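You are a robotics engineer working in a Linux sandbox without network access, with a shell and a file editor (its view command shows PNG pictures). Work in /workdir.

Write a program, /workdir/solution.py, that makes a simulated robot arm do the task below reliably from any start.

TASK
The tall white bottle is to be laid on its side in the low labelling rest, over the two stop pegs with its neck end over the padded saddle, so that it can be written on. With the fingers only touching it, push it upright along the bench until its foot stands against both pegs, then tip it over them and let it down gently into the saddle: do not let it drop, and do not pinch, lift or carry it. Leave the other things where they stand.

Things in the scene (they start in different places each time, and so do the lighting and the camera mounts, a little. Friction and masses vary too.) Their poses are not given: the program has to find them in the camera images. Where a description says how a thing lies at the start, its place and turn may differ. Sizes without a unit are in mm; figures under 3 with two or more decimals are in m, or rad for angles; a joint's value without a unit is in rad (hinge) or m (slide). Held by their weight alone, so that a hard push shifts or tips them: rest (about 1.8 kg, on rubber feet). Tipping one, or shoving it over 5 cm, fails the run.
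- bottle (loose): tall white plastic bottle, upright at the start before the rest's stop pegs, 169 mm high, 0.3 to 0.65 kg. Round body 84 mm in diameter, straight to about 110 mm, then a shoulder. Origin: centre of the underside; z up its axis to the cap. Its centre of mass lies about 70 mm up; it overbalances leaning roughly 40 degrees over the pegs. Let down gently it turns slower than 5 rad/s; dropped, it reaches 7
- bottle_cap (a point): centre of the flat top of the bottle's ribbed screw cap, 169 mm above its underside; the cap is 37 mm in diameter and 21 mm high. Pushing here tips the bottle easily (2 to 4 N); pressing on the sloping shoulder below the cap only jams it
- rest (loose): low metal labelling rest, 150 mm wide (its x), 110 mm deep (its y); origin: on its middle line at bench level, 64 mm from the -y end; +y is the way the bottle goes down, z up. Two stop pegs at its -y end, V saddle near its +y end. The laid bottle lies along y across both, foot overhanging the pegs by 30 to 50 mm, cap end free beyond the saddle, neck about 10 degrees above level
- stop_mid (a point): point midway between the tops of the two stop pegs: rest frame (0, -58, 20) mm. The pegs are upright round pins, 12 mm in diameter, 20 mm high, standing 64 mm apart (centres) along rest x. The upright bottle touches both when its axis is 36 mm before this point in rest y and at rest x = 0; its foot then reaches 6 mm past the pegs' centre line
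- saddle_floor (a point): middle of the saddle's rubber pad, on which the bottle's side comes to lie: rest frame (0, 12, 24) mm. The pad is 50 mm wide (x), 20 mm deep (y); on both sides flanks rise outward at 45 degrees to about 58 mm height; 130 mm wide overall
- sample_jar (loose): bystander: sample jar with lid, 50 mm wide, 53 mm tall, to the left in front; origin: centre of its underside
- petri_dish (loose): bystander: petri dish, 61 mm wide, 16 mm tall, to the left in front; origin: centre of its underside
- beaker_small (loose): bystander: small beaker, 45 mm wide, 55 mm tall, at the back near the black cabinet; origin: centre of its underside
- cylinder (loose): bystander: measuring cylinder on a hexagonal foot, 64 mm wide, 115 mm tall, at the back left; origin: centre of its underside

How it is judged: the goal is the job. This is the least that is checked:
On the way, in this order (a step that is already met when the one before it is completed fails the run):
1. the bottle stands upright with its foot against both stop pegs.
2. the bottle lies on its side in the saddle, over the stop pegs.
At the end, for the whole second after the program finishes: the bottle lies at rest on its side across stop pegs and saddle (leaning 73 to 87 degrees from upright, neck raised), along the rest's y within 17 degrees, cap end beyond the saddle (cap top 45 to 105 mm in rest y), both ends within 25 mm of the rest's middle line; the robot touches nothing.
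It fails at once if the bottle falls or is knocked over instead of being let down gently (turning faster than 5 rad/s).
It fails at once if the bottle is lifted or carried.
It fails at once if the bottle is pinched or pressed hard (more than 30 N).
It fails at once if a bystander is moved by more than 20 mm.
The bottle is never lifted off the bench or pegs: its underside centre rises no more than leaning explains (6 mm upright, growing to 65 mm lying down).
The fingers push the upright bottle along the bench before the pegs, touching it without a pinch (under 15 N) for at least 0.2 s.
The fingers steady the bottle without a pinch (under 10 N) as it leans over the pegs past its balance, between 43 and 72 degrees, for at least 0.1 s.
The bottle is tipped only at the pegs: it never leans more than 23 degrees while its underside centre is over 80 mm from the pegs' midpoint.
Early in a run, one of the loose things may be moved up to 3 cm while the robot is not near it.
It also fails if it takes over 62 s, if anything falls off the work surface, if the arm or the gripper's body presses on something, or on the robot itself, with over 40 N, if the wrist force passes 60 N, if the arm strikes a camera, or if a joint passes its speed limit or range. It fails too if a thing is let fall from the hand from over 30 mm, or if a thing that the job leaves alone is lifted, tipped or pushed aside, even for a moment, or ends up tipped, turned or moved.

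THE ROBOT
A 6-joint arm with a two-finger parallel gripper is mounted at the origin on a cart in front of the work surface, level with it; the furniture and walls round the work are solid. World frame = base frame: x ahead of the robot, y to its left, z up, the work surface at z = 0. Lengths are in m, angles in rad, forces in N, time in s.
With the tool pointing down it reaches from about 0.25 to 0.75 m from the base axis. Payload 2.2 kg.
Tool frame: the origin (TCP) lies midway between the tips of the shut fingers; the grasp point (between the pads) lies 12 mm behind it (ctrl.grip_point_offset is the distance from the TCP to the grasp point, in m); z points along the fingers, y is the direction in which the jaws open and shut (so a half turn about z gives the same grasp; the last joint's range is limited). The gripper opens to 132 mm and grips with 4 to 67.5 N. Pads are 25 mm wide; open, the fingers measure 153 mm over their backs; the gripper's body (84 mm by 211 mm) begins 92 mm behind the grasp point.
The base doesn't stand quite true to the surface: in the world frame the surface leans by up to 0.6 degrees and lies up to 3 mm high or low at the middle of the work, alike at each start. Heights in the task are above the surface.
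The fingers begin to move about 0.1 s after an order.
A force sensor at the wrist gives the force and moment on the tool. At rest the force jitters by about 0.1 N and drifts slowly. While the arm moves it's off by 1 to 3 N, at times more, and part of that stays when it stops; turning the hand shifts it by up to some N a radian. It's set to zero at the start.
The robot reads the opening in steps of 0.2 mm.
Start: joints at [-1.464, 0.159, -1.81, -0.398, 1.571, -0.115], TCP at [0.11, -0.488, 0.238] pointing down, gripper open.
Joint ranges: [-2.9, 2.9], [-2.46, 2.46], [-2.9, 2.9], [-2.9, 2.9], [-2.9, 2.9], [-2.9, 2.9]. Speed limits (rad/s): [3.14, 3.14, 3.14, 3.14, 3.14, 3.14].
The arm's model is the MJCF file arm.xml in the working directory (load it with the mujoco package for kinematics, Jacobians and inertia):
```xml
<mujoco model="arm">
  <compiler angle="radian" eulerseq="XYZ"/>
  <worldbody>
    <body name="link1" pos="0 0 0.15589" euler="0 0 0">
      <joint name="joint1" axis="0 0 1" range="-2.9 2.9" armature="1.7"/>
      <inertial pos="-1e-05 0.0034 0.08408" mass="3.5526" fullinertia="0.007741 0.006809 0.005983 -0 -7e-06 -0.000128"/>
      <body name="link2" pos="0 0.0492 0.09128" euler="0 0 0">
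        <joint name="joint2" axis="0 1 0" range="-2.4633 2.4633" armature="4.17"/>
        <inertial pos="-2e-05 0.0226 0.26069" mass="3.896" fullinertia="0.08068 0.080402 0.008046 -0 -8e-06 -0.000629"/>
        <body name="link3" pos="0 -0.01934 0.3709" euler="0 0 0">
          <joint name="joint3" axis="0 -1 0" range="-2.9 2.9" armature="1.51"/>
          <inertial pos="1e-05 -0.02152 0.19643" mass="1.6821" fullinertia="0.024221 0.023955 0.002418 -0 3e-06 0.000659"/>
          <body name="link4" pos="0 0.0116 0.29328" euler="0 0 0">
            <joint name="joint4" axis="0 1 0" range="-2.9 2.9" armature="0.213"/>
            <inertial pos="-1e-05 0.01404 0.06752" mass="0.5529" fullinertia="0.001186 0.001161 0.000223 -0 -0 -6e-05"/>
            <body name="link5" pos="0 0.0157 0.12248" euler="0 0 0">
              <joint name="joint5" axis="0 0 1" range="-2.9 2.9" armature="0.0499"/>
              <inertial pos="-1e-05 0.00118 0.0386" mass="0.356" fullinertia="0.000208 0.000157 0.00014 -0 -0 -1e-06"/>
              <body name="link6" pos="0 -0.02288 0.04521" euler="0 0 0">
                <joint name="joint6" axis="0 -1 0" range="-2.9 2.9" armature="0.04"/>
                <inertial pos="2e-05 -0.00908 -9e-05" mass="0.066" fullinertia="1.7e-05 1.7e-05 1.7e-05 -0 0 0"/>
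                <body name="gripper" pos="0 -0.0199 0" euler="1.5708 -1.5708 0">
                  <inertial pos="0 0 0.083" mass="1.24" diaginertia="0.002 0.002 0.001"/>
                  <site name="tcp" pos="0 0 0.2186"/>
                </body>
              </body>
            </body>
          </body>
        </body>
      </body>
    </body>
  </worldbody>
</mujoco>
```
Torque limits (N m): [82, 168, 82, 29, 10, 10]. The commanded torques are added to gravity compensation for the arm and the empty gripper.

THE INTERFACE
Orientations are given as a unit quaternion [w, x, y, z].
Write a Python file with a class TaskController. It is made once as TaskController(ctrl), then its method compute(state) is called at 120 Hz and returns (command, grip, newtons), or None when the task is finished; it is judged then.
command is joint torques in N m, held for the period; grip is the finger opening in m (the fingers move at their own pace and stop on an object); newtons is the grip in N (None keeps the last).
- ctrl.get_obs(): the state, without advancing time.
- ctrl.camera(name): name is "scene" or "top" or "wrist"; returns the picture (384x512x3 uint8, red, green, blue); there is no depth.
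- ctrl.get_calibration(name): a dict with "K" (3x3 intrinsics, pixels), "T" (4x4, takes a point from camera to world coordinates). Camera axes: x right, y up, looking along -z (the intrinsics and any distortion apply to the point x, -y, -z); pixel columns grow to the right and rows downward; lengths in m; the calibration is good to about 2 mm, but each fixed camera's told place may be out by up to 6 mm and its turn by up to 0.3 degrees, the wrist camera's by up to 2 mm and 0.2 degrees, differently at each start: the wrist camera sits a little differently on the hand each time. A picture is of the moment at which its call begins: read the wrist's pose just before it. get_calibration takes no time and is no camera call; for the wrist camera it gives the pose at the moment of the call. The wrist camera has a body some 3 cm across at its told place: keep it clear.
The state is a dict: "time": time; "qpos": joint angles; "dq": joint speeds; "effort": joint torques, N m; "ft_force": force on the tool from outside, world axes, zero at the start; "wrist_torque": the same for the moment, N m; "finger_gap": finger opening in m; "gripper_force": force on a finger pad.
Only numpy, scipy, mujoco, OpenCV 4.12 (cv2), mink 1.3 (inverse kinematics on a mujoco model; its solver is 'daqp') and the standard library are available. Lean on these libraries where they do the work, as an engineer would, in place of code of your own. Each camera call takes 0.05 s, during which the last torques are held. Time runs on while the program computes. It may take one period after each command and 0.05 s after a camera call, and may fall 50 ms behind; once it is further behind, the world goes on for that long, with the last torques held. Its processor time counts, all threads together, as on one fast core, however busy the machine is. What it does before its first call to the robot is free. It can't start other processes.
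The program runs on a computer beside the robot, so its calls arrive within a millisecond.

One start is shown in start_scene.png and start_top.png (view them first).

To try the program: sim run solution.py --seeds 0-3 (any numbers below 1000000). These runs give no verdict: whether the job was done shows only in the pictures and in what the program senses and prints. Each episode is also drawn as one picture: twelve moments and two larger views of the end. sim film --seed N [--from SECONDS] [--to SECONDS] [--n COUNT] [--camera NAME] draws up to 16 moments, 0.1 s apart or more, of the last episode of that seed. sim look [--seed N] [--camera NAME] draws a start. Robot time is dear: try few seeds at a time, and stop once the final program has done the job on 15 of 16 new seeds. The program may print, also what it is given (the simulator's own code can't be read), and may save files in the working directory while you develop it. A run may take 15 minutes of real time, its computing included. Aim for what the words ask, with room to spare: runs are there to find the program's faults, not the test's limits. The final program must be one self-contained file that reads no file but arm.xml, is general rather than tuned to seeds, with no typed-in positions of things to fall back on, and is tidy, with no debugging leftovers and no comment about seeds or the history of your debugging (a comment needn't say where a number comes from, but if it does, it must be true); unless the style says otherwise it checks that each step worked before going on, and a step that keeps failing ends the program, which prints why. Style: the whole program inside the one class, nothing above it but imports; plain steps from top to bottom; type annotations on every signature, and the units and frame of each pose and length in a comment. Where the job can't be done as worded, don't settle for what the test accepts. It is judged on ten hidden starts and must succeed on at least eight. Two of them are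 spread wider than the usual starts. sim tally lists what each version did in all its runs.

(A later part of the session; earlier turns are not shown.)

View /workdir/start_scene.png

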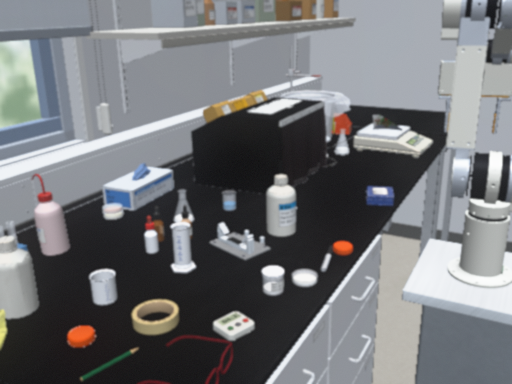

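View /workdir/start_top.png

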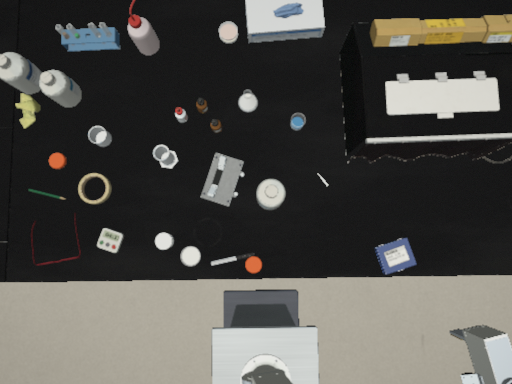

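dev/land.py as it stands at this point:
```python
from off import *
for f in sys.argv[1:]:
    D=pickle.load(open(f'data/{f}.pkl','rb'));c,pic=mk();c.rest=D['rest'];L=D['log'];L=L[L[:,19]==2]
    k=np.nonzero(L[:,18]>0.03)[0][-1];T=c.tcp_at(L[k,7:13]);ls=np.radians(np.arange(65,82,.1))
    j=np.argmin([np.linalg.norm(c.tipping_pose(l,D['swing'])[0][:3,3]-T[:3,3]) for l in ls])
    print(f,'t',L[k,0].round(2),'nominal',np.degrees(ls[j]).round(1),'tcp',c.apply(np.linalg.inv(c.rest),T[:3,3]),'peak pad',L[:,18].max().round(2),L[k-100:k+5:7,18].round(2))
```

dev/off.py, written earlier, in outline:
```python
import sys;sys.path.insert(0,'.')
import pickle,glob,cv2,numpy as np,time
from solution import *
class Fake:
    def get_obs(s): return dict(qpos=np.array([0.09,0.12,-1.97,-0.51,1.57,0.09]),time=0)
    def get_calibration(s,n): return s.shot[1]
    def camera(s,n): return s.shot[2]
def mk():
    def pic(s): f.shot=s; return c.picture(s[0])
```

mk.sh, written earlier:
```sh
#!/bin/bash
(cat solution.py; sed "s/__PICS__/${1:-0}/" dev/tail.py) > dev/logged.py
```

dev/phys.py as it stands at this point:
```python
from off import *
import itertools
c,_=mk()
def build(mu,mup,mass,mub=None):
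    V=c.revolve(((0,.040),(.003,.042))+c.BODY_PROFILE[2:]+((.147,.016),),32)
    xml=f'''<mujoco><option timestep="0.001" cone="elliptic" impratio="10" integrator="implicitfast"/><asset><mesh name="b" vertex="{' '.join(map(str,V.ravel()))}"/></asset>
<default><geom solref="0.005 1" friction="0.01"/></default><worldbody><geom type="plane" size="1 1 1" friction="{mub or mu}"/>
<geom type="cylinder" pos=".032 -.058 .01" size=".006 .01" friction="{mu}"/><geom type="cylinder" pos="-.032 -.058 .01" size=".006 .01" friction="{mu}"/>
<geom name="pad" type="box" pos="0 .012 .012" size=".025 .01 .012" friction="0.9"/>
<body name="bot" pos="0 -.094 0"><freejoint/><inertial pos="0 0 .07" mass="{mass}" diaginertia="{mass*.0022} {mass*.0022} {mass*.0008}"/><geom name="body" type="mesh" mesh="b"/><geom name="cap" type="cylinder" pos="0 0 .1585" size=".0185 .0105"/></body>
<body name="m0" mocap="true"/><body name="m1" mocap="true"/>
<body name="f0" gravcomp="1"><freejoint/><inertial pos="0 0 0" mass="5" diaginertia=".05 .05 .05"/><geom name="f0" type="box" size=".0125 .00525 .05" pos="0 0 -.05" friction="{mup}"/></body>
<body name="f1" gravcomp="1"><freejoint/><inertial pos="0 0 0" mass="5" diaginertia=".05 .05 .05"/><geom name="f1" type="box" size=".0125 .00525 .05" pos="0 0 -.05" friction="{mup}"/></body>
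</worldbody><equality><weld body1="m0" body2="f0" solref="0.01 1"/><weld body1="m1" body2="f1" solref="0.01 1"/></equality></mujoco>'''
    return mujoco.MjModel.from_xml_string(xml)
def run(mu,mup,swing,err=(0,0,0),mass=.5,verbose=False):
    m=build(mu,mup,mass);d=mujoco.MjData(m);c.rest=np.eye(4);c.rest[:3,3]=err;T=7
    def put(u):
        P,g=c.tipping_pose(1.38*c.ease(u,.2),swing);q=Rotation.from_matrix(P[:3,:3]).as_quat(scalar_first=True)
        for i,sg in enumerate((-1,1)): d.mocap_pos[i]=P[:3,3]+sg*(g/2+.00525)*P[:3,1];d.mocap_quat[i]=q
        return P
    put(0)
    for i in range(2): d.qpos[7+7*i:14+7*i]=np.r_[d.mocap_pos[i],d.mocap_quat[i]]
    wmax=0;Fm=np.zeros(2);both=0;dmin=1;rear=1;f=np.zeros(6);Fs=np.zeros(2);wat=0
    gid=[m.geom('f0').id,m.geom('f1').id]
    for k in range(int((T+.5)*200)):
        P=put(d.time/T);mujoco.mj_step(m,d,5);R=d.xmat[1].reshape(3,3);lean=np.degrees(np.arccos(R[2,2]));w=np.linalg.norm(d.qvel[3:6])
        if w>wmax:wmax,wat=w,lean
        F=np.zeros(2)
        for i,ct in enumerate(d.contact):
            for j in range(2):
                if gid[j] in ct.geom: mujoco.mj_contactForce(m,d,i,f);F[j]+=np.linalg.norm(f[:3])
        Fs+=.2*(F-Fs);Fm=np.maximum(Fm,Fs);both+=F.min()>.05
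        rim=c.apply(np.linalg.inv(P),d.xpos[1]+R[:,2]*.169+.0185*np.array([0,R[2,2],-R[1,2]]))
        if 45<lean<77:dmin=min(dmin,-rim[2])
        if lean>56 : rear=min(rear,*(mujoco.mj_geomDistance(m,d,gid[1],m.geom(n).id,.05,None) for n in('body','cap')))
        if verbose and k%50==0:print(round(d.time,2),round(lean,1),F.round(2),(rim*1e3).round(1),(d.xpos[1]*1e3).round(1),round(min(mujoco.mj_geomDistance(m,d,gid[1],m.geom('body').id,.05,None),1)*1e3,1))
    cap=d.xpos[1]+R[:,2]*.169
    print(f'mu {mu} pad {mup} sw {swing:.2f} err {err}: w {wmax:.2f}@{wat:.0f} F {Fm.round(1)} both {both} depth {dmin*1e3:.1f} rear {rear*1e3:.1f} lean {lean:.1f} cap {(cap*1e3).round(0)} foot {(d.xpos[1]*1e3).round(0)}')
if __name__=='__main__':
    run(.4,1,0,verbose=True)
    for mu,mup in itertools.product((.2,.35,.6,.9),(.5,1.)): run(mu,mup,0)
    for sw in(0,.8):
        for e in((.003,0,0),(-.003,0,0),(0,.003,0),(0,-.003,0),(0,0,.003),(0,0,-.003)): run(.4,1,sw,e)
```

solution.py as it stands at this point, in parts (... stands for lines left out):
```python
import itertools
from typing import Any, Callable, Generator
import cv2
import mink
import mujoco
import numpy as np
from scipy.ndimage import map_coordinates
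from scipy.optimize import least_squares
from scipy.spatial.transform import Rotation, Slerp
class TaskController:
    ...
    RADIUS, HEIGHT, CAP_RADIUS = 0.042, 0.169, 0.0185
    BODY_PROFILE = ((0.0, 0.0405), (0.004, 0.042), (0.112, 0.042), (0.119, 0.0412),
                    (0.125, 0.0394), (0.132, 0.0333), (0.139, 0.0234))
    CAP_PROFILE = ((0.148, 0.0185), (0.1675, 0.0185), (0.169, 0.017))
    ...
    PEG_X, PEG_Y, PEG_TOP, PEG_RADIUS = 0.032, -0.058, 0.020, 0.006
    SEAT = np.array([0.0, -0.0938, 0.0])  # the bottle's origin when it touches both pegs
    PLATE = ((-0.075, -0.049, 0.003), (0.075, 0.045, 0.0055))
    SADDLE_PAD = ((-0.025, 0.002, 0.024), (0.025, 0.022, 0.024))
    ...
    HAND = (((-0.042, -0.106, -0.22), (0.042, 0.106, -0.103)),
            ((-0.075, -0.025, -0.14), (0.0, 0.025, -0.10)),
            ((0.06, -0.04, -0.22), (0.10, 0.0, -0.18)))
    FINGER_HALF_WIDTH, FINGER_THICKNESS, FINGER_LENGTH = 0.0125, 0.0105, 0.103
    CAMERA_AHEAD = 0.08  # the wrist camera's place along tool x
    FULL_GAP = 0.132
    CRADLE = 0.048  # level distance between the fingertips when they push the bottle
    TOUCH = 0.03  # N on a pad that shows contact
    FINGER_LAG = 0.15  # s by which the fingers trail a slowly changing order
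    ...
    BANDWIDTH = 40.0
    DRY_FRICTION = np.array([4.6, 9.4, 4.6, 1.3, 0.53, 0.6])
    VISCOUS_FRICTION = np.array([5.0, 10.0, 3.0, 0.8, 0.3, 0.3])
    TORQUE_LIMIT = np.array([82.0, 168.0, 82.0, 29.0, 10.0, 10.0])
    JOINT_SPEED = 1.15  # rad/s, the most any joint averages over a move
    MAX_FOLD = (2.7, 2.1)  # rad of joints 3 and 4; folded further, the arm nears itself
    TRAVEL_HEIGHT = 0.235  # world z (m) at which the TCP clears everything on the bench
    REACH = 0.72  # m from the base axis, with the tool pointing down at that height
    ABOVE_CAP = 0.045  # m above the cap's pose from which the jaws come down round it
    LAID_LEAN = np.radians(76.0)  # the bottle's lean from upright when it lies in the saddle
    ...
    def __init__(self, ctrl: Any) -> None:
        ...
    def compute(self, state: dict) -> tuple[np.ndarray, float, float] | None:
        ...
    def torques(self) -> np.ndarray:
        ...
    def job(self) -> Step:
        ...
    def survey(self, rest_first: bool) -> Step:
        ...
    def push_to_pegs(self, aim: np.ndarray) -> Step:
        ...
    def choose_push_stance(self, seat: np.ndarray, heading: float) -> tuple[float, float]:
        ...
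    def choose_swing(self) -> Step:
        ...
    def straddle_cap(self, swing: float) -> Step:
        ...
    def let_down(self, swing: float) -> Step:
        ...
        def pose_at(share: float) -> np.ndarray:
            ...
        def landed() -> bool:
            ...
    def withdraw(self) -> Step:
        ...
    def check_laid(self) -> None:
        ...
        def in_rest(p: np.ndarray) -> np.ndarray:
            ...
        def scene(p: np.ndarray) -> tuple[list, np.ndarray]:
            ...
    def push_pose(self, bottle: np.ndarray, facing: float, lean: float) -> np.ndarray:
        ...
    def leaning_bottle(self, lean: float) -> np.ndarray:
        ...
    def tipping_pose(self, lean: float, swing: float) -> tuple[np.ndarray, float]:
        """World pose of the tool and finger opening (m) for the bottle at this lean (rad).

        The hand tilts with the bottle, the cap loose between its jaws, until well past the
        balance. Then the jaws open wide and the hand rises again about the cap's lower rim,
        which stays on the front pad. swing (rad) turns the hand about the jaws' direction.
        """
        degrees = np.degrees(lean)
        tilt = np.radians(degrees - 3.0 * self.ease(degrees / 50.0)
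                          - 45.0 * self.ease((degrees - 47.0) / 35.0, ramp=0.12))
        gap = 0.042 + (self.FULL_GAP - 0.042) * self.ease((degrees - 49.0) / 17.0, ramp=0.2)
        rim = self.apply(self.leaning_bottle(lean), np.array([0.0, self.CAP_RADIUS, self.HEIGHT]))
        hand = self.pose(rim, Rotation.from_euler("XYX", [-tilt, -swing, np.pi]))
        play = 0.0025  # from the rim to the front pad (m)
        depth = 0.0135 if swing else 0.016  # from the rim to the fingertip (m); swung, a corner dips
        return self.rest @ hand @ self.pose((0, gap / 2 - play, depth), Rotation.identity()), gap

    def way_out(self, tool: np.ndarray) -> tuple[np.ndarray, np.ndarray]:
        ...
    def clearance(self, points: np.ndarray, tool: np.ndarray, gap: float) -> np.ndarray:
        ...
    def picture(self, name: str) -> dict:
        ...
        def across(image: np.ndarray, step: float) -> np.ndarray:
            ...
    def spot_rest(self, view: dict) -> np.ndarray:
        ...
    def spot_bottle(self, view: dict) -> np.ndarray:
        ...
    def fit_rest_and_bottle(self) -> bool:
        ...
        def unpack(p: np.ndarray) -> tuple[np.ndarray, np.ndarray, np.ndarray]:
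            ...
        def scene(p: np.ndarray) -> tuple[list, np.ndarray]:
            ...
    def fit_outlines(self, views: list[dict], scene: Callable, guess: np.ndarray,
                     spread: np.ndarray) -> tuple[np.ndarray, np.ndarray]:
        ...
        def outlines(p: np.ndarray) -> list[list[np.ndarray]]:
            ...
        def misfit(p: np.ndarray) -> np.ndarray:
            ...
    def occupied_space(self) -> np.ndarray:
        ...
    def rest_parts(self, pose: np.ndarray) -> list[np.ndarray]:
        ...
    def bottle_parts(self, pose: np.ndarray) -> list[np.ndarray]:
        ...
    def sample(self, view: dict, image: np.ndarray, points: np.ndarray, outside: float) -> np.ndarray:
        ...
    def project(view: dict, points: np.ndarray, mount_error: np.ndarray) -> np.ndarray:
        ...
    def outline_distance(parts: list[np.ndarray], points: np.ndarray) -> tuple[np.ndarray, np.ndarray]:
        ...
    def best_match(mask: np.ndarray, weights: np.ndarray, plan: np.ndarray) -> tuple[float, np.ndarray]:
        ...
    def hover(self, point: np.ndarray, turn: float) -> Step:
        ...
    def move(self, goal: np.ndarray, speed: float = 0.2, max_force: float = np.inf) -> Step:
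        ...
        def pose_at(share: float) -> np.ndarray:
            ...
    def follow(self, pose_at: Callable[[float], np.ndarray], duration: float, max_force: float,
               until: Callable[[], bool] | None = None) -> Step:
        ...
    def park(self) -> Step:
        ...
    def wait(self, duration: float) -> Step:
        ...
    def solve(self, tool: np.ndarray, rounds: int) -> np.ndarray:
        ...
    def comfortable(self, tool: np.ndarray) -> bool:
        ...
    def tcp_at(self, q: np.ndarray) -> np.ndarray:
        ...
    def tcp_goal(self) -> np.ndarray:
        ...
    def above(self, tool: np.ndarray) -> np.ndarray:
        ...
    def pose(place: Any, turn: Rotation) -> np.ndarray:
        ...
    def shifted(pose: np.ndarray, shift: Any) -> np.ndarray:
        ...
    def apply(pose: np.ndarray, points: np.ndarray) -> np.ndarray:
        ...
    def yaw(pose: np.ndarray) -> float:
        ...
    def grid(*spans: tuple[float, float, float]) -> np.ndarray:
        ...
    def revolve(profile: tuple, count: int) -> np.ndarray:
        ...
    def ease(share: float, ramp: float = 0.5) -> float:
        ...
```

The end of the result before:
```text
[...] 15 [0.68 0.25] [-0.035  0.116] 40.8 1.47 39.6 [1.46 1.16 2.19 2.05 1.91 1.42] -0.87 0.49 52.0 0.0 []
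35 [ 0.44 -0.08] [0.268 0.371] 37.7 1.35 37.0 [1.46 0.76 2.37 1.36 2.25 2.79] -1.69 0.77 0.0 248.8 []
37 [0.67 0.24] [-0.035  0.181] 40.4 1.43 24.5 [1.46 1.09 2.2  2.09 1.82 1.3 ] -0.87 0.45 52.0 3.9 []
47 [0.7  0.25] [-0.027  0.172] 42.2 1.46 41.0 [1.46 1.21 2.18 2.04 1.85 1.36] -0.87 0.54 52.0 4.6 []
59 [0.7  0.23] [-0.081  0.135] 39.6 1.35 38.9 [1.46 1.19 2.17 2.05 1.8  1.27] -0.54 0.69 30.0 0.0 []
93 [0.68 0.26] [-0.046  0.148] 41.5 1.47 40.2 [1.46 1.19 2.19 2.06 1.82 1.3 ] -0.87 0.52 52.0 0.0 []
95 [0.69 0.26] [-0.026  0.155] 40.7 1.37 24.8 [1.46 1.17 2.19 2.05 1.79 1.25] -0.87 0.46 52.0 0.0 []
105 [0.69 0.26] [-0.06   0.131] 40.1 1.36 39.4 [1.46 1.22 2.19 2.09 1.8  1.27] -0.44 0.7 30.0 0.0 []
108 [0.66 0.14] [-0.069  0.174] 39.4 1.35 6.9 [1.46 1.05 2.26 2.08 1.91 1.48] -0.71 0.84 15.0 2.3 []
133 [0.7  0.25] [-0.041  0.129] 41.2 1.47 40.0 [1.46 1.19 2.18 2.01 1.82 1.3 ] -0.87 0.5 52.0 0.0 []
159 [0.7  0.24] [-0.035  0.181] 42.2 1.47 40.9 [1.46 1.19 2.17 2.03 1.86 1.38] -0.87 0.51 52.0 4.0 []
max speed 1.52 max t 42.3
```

```bash
cd /workdir; sed -i 's/- 45.0 \* self.ease/- 49.0 * self.ease/' solution.py; sed -i 's/for mu,mup in itertools.product((.2,.35,.6,.9),(.5,1.)): run(mu,mup,0)/for mu,mup,sw in itertools.product((.25,.4,.6,.8),(.6,1.),(0,.9)): run(mu,mup,sw)/; s/    run(.4,1,0,verbose=True)//; s/run(.4,1,sw,e)/run(.55,1,sw,e)/' dev/phys.py; python dev/phys.py | cut -c1-170; OMP_NUM_THREADS=1 python dev/dry.py; dev/mk.sh 0; for s in 72 43 41; do sim run dev/logged.py --seeds $s; done
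```

```text
mu 0.25 pad 0.6 sw 0.00 err (0, 0, 0): w 1.53@77 F [1.7 1.6] both 0 depth -0.7 rear 0.0 lean 77.5 cap [-0. 51. 78.] foot [   0. -114.   41.]
mu 0.25 pad 0.6 sw 0.90 err (0, 0, 0): w 1.14@77 F [1.7 1.6] both 0 depth 2.8 rear 0.0 lean 77.5 cap [-0. 50. 78.] foot [   0. -115.   41.]
mu 0.25 pad 1.0 sw 0.00 err (0, 0, 0): w 0.84@37 F [1.8 2.3] both 0 depth 2.3 rear 0.0 lean 77.5 cap [-0. 53. 78.] foot [   0. -112.   42.]
mu 0.25 pad 1.0 sw 0.90 err (0, 0, 0): w 0.87@37 F [1.5 2.3] both 0 depth 5.4 rear 0.0 lean 77.5 cap [-0. 53. 78.] foot [   0. -112.   42.]
mu 0.4 pad 0.6 sw 0.00 err (0, 0, 0): w 0.80@37 F [1.2 1.9] both 0 depth 9.7 rear 0.0 lean 77.5 cap [-0. 59. 80.] foot [   0. -106.   43.]
mu 0.4 pad 0.6 sw 0.90 err (0, 0, 0): w 0.78@38 F [1.5 1.9] both 0 depth 9.3 rear 0.0 lean 77.5 cap [-0. 59. 80.] foot [   0. -106.   43.]
mu 0.4 pad 1.0 sw 0.00 err (0, 0, 0): w 0.71@38 F [2.9 2.9] both 0 depth 10.4 rear 0.0 lean 77.5 cap [ 0. 60. 80.] foot [  -0. -105.   43.]
mu 0.4 pad 1.0 sw 0.90 err (0, 0, 0): w 0.84@38 F [1.5 2.9] both 0 depth 10.0 rear 0.0 lean 77.5 cap [-0. 60. 80.] foot [   0. -105.   43.]
mu 0.6 pad 0.6 sw 0.00 err (0, 0, 0): w 0.77@41 F [3.1 2.7] both 0 depth 12.9 rear 0.0 lean 77.5 cap [ 0. 66. 81.] foot [ -0. -99.  44.]
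mu 0.6 pad 0.6 sw 0.90 err (0, 0, 0): w 0.86@40 F [3.3 2.7] both 0 depth 11.5 rear 0.0 lean 77.5 cap [ 0. 65. 81.] foot [  -0. -100.   44.]
mu 0.6 pad 1.0 sw 0.00 err (0, 0, 0): w 0.76@40 F [2.9 4.4] both 0 depth 12.1 rear 0.0 lean 77.5 cap [ 0. 61. 80.] foot [  -0. -104.   44.]
mu 0.6 pad 1.0 sw 0.90 err (0, 0, 0): w 0.73@40 F [3.5 4.4] both 0 depth 11.3 rear 0.0 lean 77.5 cap [-0. 61. 80.] foot [   0. -104.   44.]
mu 0.8 pad 0.6 sw 0.00 err (0, 0, 0): w 0.97@43 F [4.6 6.1] both 0 depth 14.5 rear 0.0 lean 74.5 cap [-0. 73. 91.] foot [  0. -90.  45.]
mu 0.8 pad 0.6 sw 0.90 err (0, 0, 0): w 0.75@42 F [4.9 6.1] both 0 depth 12.4 rear 0.0 lean 74.6 cap [-0. 73. 90.] foot [  0. -90.  45.]
mu 0.8 pad 1.0 sw 0.00 err (0, 0, 0): w 1.20@43 F [5.  9.8] both 0 depth 14.5 rear 0.0 lean 77.4 cap [ 0. 69. 82.] foot [  0. -96.  45.]
mu 0.8 pad 1.0 sw 0.90 err (0, 0, 0): w 0.99@42 F [6.  9.8] both 0 depth 12.5 rear 0.0 lean 77.4 cap [ 0. 69. 82.] foot [ -0. -96.  45.]
mu 0.55 pad 1 sw 0.00 err (0.003, 0, 0): w 0.80@40 F [2.8 3.9] both 0 depth 11.3 rear 0.0 lean 77.5 cap [ 0. 61. 80.] foot [  -0. -104.   43.]
mu 0.55 pad 1 sw 0.00 err (-0.003, 0, 0): w 0.75@40 F [3.4 3.9] both 0 depth 11.3 rear 0.0 lean 77.5 cap [-0. 60. 80.] foot [   0. -105.   43.]
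mu 0.55 pad 1 sw 0.00 err (0, 0.003, 0): w 0.74@40 F [2.8 2.1] both 0 depth 9.2 rear 0.0 lean 77.5 cap [ 0. 61. 80.] foot [  -0. -104.   44.]
mu 0.55 pad 1 sw 0.00 err (0, -0.003, 0): w 0.75@39 F [2.  8.2] both 0 depth 14.2 rear 0.0 lean 77.5 cap [-0. 60. 80.] foot [   0. -105.   43.]
mu 0.55 pad 1 sw 0.00 err (0, 0, 0.003): w 0.72@40 F [2.4 3.7] both 0 depth 9.6 rear 0.0 lean 77.5 cap [-0. 60. 80.] foot [   0. -105.   43.]
mu 0.55 pad 1 sw 0.00 err (0, 0, -0.003): w 0.77@40 F [4.3 4.5] both 0 depth 13.5 rear 0.0 lean 77.5 cap [-0. 61. 80.] foot [   0. -104.   44.]
mu 0.55 pad 1 sw 0.80 err (0.003, 0, 0): w 0.86@40 F [2.7 3.9] both 0 depth 12.6 rear 0.0 lean 77.5 cap [-0. 61. 80.] foot [   0. -104.   43.]
mu 0.55 pad 1 sw 0.80 err (-0.003, 0, 0): w 0.85@40 F [2.6 3.9] both 0 depth 8.4 rear 0.0 lean 77.5 cap [-0. 61. 80.] foot [   0. -104.   43.]
mu 0.55 pad 1 sw 0.80 err (0, 0.003, 0): w 0.79@39 F [2.8 3.1] both 0 depth 8.6 rear 0.0 lean 77.5 cap [ 0. 61. 80.] foot [  -0. -104.   44.]
mu 0.55 pad 1 sw 0.80 err (0, -0.003, 0): w 0.87@40 F [3.8 8.2] both 0 depth 12.2 rear 0.0 lean 77.5 cap [-0. 60. 80.] foot [   0. -105.   43.]
mu 0.55 pad 1 sw 0.80 err (0, 0, 0.003): w 0.86@40 F [2.4 3.7] both 0 depth 9.1 rear 10.3 lean 77.5 cap [-0. 60. 80.] foot [   0. -105.   43.]
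mu 0.55 pad 1 sw 0.80 err (0, 0, -0.003): w 0.75@39 F [2.4 4.5] both 0 depth 12.0 rear 0.0 lean 77.5 cap [-0. 61. 80.] foot [   0. -104.   44.]
1 [0.68 0.25] [-0.024  0.137] 40.5 1.4 24.6 [1.46 1.13 2.19 1.98 1.82 1.3 ] -0.87 0.45 52.0 3.8 []
15 [0.68 0.25] [-0.035  0.116] 40.8 1.45 39.6 [1.46 1.16 2.19 2.05 1.91 1.42] -0.87 0.49 52.0 0.0 []
35 [ 0.44 -0.08] [0.268 0.371] 37.7 1.33 16.0 [1.46 0.76 2.37 1.36 2.25 2.79] -1.69 0.78 0.0 249.1 []
37 [0.67 0.24] [-0.035  0.181] 40.4 1.43 24.5 [1.46 1.09 2.2  2.09 1.82 1.3 ] -0.87 0.45 52.0 4.3 []
47 [0.7  0.25] [-0.027  0.172] 42.3 1.44 41.0 [1.46 1.2  2.18 2.04 1.85 1.36] -0.87 0.54 52.0 5.0 []
59 [0.7  0.23] [-0.081  0.135] 39.6 1.36 38.9 [1.46 1.18 2.17 2.05 1.8  1.27] -0.55 0.69 30.0 0.0 []
93 [0.68 0.26] [-0.046  0.148] 41.5 1.45 40.2 [1.46 1.18 2.19 2.06 1.82 1.3 ] -0.87 0.52 52.0 0.0 []
95 [0.69 0.26] [-0.026  0.155] 40.7 1.42 39.6 [1.46 1.16 2.19 2.05 1.79 1.25] -0.87 0.46 52.0 3.4 []
105 [0.69 0.26] [-0.06   0.131] 40.1 1.37 39.4 [1.46 1.22 2.19 2.09 1.8  1.27] -0.44 0.7 30.0 0.0 []
108 [0.66 0.14] [-0.069  0.174] 39.4 1.35 6.9 [1.46 1.05 2.26 2.08 1.91 1.48] -0.71 0.84 15.0 5.2 []
133 [0.7  0.25] [-0.041  0.129] 41.3 1.44 40.0 [1.46 1.19 2.18 2.01 1.82 1.3 ] -0.87 0.5 52.0 0.0 []
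159 [0.7  0.24] [-0.035  0.181] 42.2 1.45 41.0 [1.46 1.19 2.17 2.03 1.86 1.38] -0.87 0.51 52.0 4.3 []
max speed 1.52 max t 42.3
seed 72: ran (41.34 s, 0.4 s of it while the program computed)
  peaks (forces smoothed over 0.04 s; joint_speed as a share of its limit): {'wrist_N': 6.81, 'joint_speed': 0.45}
  printed:
    [0.2] spot [0.676 0.004] -0.31 [ 0.6224 -0.1805]
    [4.5] spot [0.673 0.004] -0.31 [ 0.6175 -0.1798]
    [6.1] fit [ 0.6695  0.005   0.0036  0.0063 -0.0001 -0.3349  0.0088 -0.1902  0.0001 -0.0026] [1.03 1.09 0.92 1.19 1.1  1.17]
    [6.1] push from [ 0.0088 -0.0964 -0.    ]
    [14.6] creep ended False short by 0.0019
    [17.0] pushed [-26.  33.]
    [21.3] fit [ 0.6696  0.0049  0.0031  0.0022 -0.001  -0.3354 -0.001  -0.0943  0.0001 -0.0026] [1.1  0.87 0.81 0.88 0.91 0.94]
    Pushed: gaps to the pegs -0.2 and 1.0 mm.
    [26.4] swing 0.0 voxels 2103 room 0.0368
    Tipped: the front finger bore the cap for 100% of the let-down.
    [40.0] fit [-0.0009 -0.1023  0.0414 -0.0195  1.3214] [0.55 0.56]
    Done: the bottle lies in the saddle, lean 75.7 deg, cap at rest y 61 mm, foot -1 and cap 2 mm off the middle line.
    saved r_670_5
seed 72 drawn, picture: /workdir/pics/film_7_72.png
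1 run
seed 43: ran (40.22 s, 0.38 s of it while the program computed)
  peaks (forces smoothed over 0.04 s; joint_speed as a share of its limit): {'wrist_N': 11.5, 'joint_speed': 0.45}
  printed:
    [0.2] spot [ 0.556 -0.071] 0.1 [ 0.5765 -0.2659]
    [4.0] spot [ 0.559 -0.074] 0.1 [ 0.5773 -0.2671]
    [5.5] fit [ 0.5582 -0.0732  0.0012 -0.0019  0.0063  0.0681  0.0019 -0.1948 -0.0001 -0.0026] [0.99 1.13 0.9  1.18 1.05 1.14]
    [5.5] push from [ 0.0019 -0.101   0.    ]
    [13.8] creep ended False short by 0.0022
    [16.2] pushed [-19.  33.]
    [20.2] fit [ 0.5578 -0.0733  0.0014 -0.0023  0.0027  0.0615 -0.0008 -0.0948 -0.0002 -0.0029] [1.08 0.88 0.79 0.88 0.91 0.96]
    Pushed: gaps to the pegs 0.3 and 1.3 mm.
    [25.3] swing 0.0 voxels 1358 room 0.0667
    Tipped: the front finger bore the cap for 100% of the let-down.
    [38.9] fit [-0.0008 -0.1018  0.043  -0.0027  1.338 ] [0.56 0.55]
    Done: the bottle lies in the saddle, lean 76.7 deg, cap at rest y 63 mm, foot -1 and cap -0 mm off the middle line.
    saved r_558_-73
seed 43 drawn, picture: /workdir/pics/film_8_43.png
1 run
seed 41: ran (31.89 s, 0.92 s of it while the program computed)
  peaks (forces smoothed over 0.04 s; joint_speed as a share of its limit): {'wrist_N': 11.23, 'joint_speed': 0.46}
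  printed:
    [0.2] spot [0.658 0.046] 0.1 [ 0.684  -0.1443]
    [4.5] spot [0.664 0.043] 0.03 [ 0.6886 -0.1443]
    [6.1] fit [ 0.662   0.0418  0.002  -0.001  -0.0008  0.0545  0.0141 -0.1877 -0.0001 -0.0012] [1.03 1.13 0.92 1.18 1.19 1.15]
    [6.1] push from [ 0.0141 -0.0939 -0.    ]
    The hand met something on its way down behind the bottle.
    [9.3] pushed [-12.  33.]
    [13.6] fit [ 0.662   0.0418  0.002  -0.0009 -0.0012  0.0545  0.0141 -0.1878 -0.0001 -0.0013] [1.16 1.16 0.9  1.18 1.03 1.13]
    Pushed: gaps to the pegs 89.7 and 83.0 mm.
    [13.6] push from [ 0.0141 -0.094   0.    ]
    The hand met something on its way down behind the bottle.
    [17.7] pushed [-12.  33.]
    [21.9] fit [ 0.662   0.0418  0.002  -0.001  -0.0013  0.0548  0.014  -0.1878 -0.0001 -0.0013] [1.16 1.16 0.9  1.18 1.04 1.13]
    Pushed: gaps to the pegs 89.7 and 83.0 mm.
    [21.9] push from [ 0.014 -0.094  0.   ]
    The hand met something on its way down behind the bottle.
    [26.1] pushed [-12.  33.]
    [30.3] fit [ 0.662   0.0418  0.002  -0.001  -0.0012  0.0546  0.0141 -0.1878 -0.0001 -0.0012] [1.16 1.16 0.91 1.18 1.03 1.12]
    Pushed: gaps to the pegs 89.7 and 83.0 mm.
    Stopped at 30.3 s: three pushes did not bring the bottle against both pegs
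    saved r_662_42
seed 41 drawn, picture: /workdir/pics/film_9_41.png
1 run
```

```bash
cd /workdir; python dev/ana.py r_558_-73; python dev/land.py r_670_5 r_558_-73; python - <<'E'
import sys;sys.path.insert(0,'dev')
from off import *
D=pickle.load(open('data/r_662_42.pkl','rb'));c,pic=mk();L=D['log'];L=L[(L[:,0]>7)&(L[:,0]<9.3)]
k=np.argmax(np.linalg.norm(L[:,13:16],axis=1)>5)
for r in L[k-3:k+12]: print(r[0].round(3),c.tcp_at(r[7:13])[:3,3],r[13:16],r[18])
T=c.tcp_at(L[k,7:13]);print(c.apply(T,np.array(list(itertools.product(*zip(*c.HAND[0]))))))
E
sim film --seed 41 --from 7 --to 8.5 --n 4 --camera top
```

View /workdir/m.png

View /workdir/pics/film_8_43.png

View /workdir/pics/film_9_41.png

```text
r_670_5 t 35.73 nominal 75.9 tcp [-0.0001  0.0026  0.0844] peak pad 0.93 [0.8  0.83 0.85 0.82 0.83 0.89 0.9  0.68 0.46 0.44 0.45 0.44 0.45 0.49 0.12]
r_558_-73 t 34.72 nominal 76.0 tcp [0.     0.0027 0.0841] peak pad 0.86 [0.72 0.75 0.8  0.78 0.77 0.84 0.85 0.5  0.55 0.53 0.48 0.47 0.49 0.46 0.13]
8.45 [ 0.6806 -0.1993  0.1487] [-0.3681  0.3512 -0.9145] 0.0
8.458 [ 0.6806 -0.1993  0.1476] [ 0.1243 -0.2831 -0.2429] 0.0
8.467 [ 0.6806 -0.1993  0.1466] [-0.9891  0.1729  0.2242] 0.0
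8.475 [ 0.6809 -0.1993  0.1461] [-12.4189   2.6125  16.5114] 0.0
8.483 [ 0.6812 -0.1995  0.1459] [-9.7373  2.2159 15.0204] 0.0
8.492 [ 0.6815 -0.1997  0.1458] [-13.8389   0.4309  22.1227] 0.0
8.5 [ 0.6815 -0.1997  0.1458] [-0.012   0.6163 12.1277] 0.0
8.508 [ 0.6814 -0.1997  0.1457] [-1.8827 -3.4734  0.9497] 0.0
8.517 [ 0.6813 -0.1996  0.1458] [-3.5403  1.0245  0.355 ] 0.0
8.525 [ 0.6813 -0.1994  0.1459] [-1.0191  1.7347  1.4116] 0.0
8.533 [ 0.6812 -0.1993  0.1459] [1.7853 0.5638 1.1198] 0.0
8.542 [ 0.6811 -0.1993  0.146 ] [-0.3944  1.6783  1.8329] 0.0
8.55 [ 0.681  -0.1993  0.146 ] [-1.6208  1.5556  2.3396] 0.0
8.558 [ 0.6809 -0.1993  0.146 ] [-1.4691  0.2382  1.4667] 0.0
8.567 [ 0.6809 -0.1993  0.146 ] [-1.2246 -0.7652  0.9103] 0.0
[[ 0.4673 -0.2765  0.2452]
 [ 0.5349 -0.2465  0.1546]
 [ 0.6403 -0.3147  0.3616]
 [ 0.7079 -0.2847  0.271 ]
 [ 0.4672 -0.1968  0.2715]
 [ 0.5348 -0.1668  0.1809]
 [ 0.6402 -0.2349  0.3879]
 [ 0.7078 -0.2049  0.2973]]
picture: /workdir/pics/part_3_41.png
```

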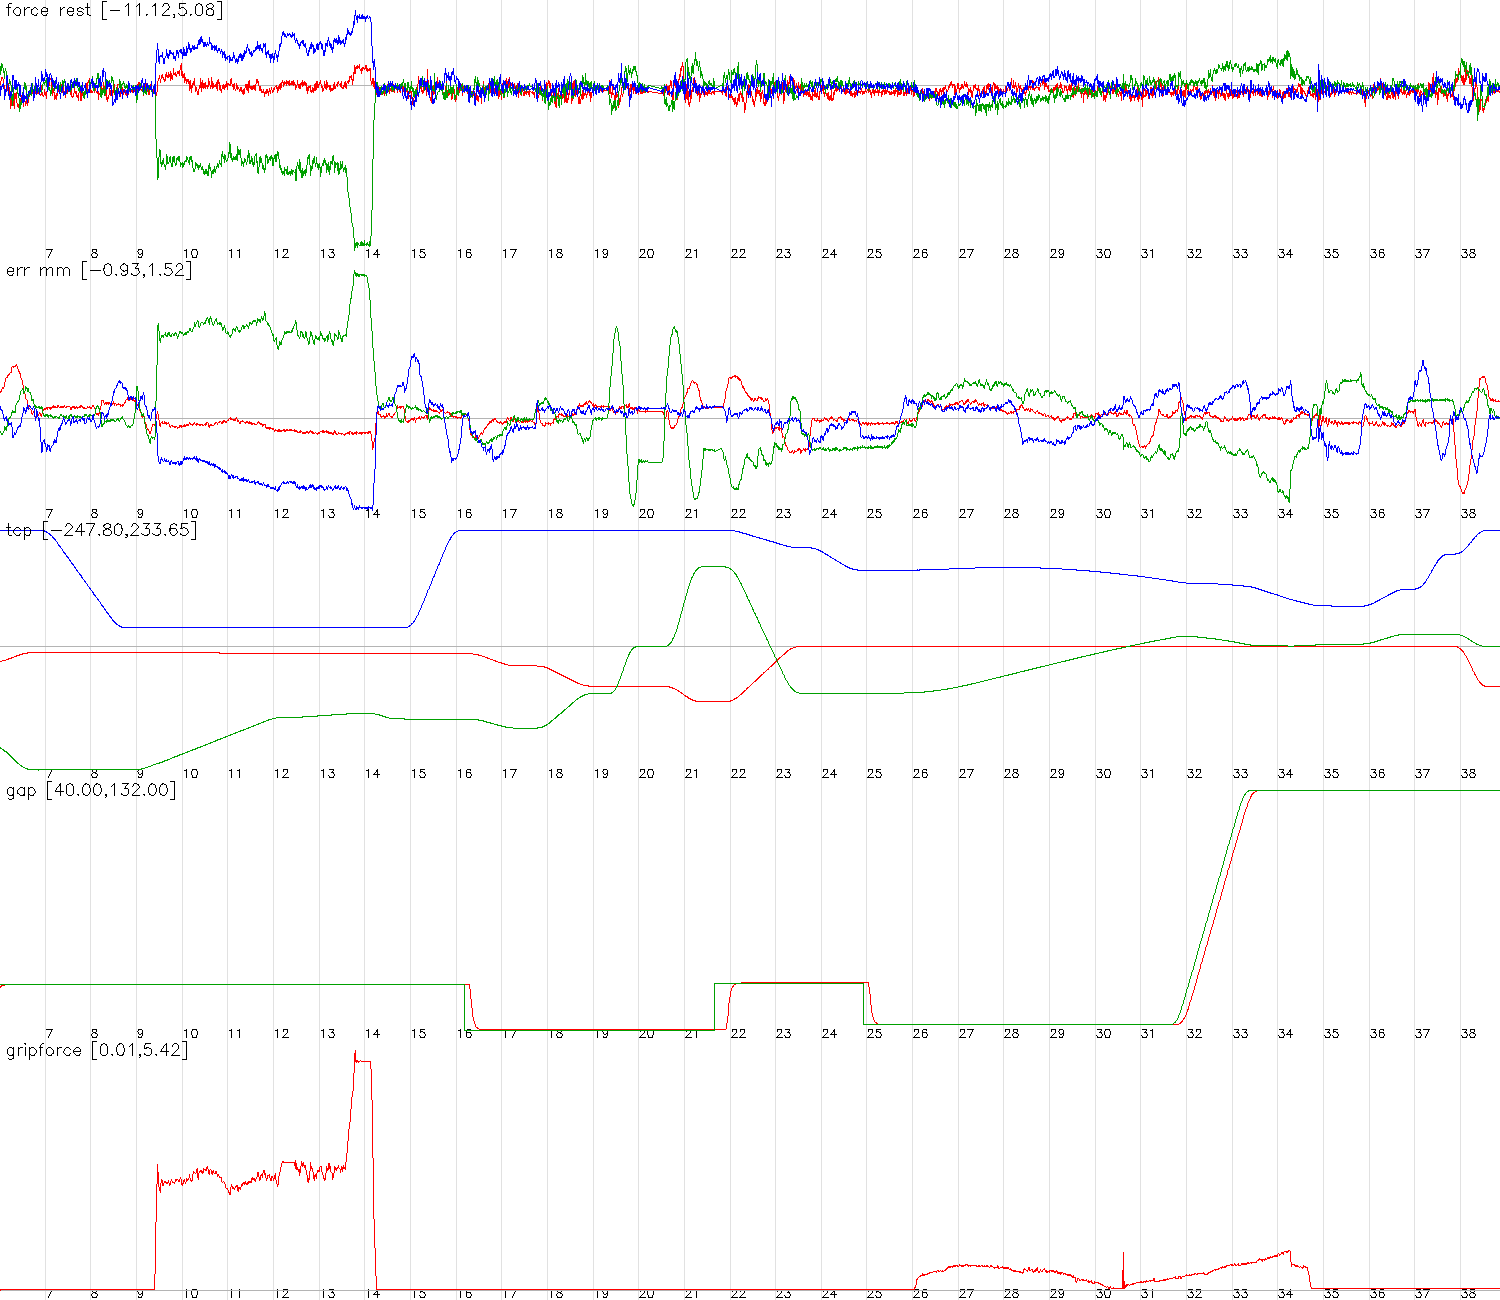

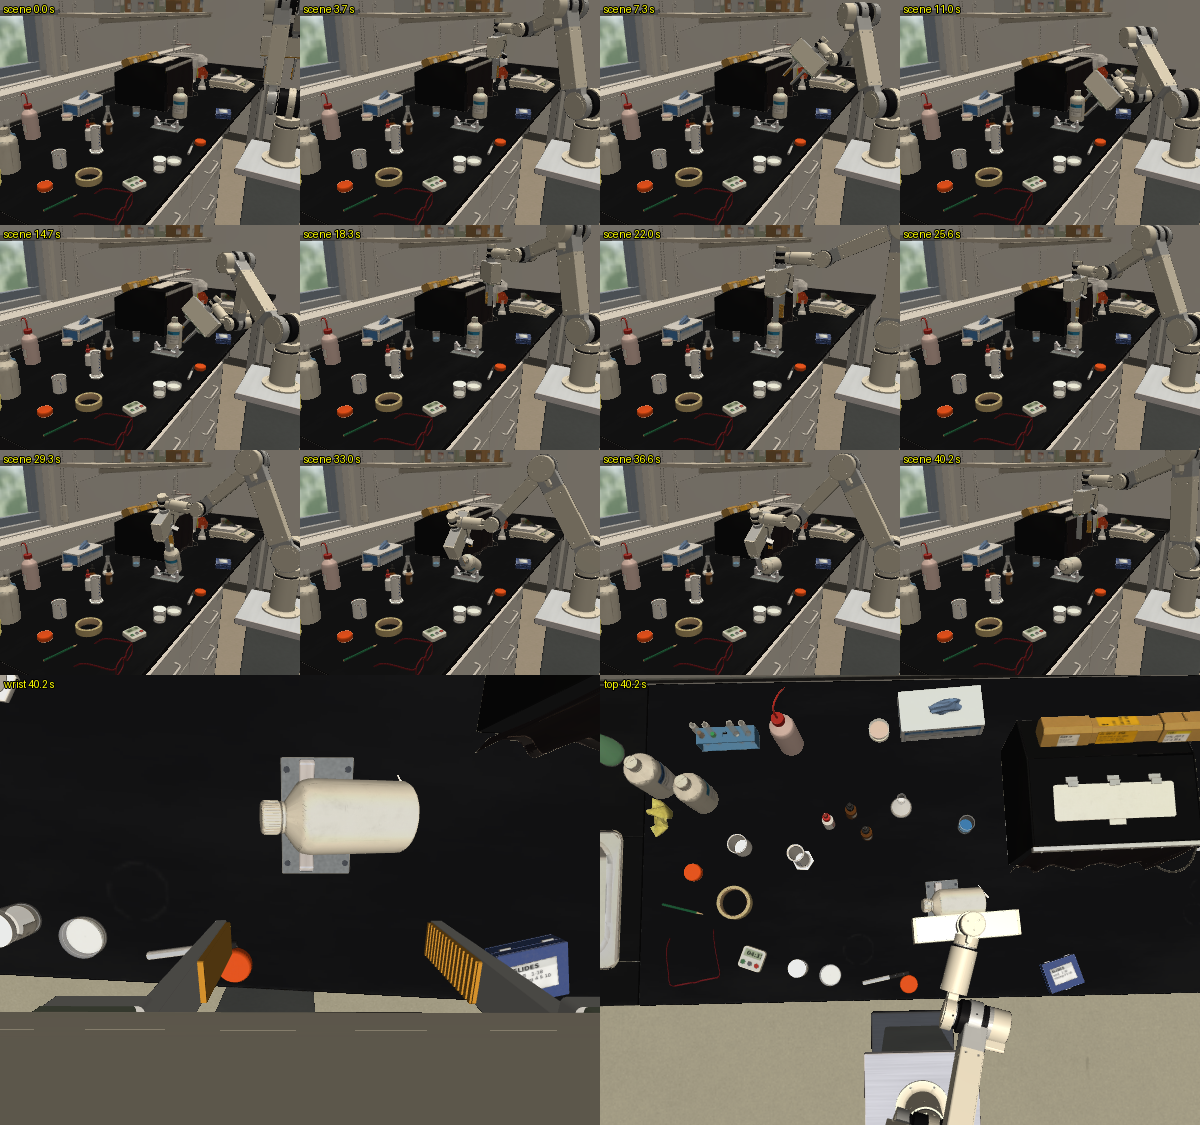

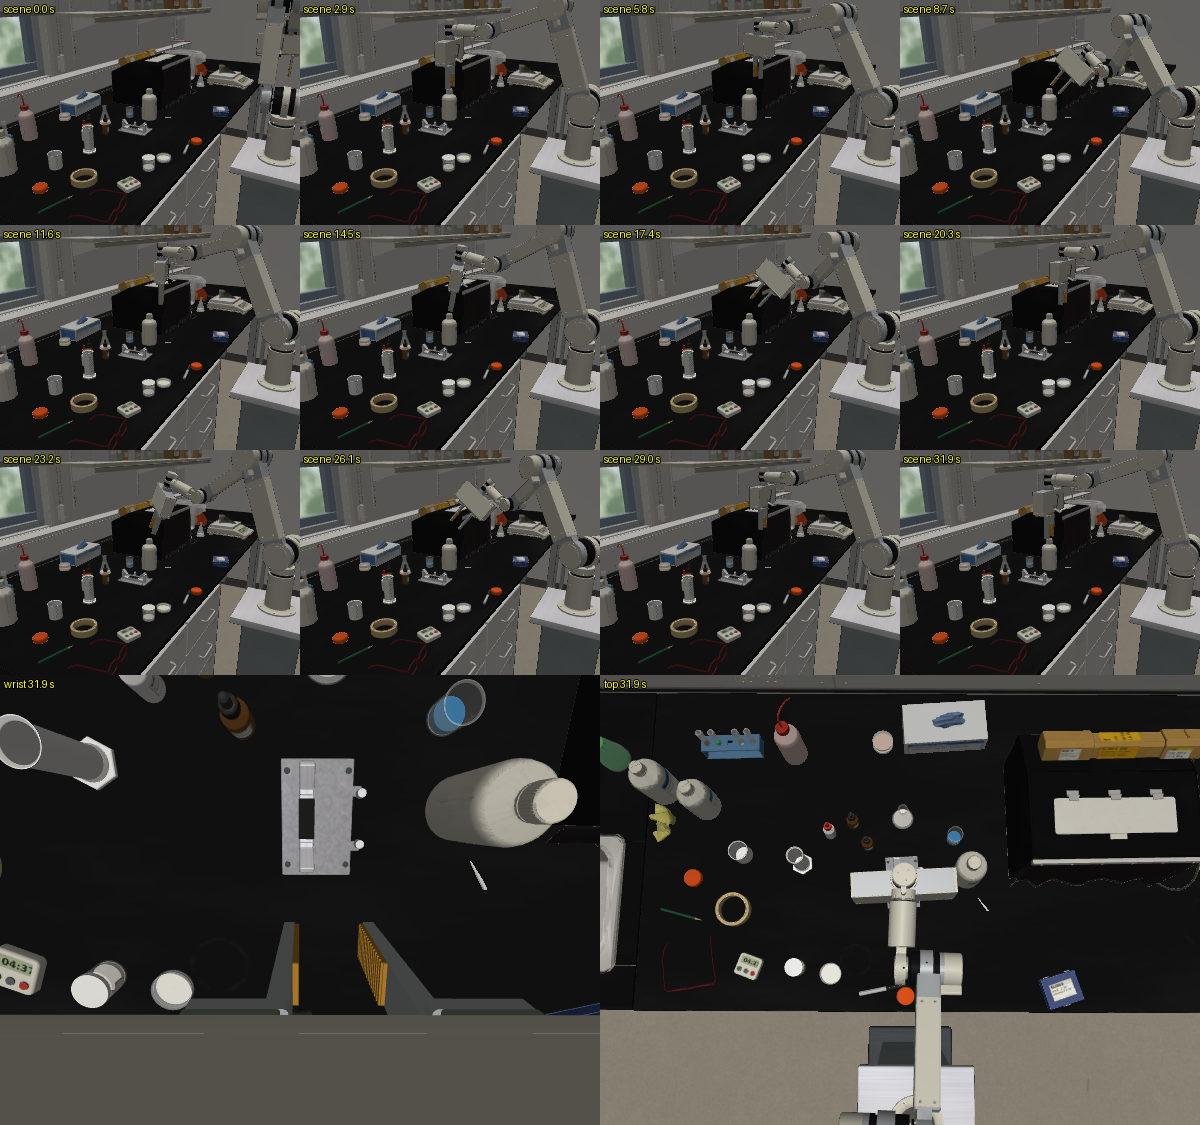

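```bash
cd /workdir; cat > dev/rail.py <<'E'
from off import *
ims=[]
for f in ('r_517_177','r_656_229','r_608_18','r_670_5','r_558_-73'):
    D=pickle.load(open(f'data/{f}.pkl','rb'));c,pic=mk();S=D['shots']
    top=pic(S[0]);sc=pic([s for s in S if s[0]=='scene'][0]);W=[pic(s) for s in S[1:4]]
    row=[]
    for views in ([top,sc],[top,sc]+W):
        P=c.grid((.3,.85,.008),(-.55,.1,.008),(.2,.3,.01)).reshape(-1,3)
        for v,m in zip(views,(7,7,5,5,5)):
            P=P[c.sample(v,cv2.dilate(v['mask'],np.ones((m,m))),P,1.)>.5]
        im=np.zeros((330,350,3),np.uint8)
        for p in P: cv2.circle(im,(int((.1-p[1])*500),int((.9-p[0])*500)),2,(int((p[2]-.2)*2500),255,0),-1)
        cv2.rectangle(im,(int(.375*500),0),(349,int(.23*500)),(0,0,255));row.append(im)
    ims.append(np.vstack(row))
cv2.imwrite('m.png',np.hstack(ims))
E
python dev/rail.py
```

View /workdir/m.png

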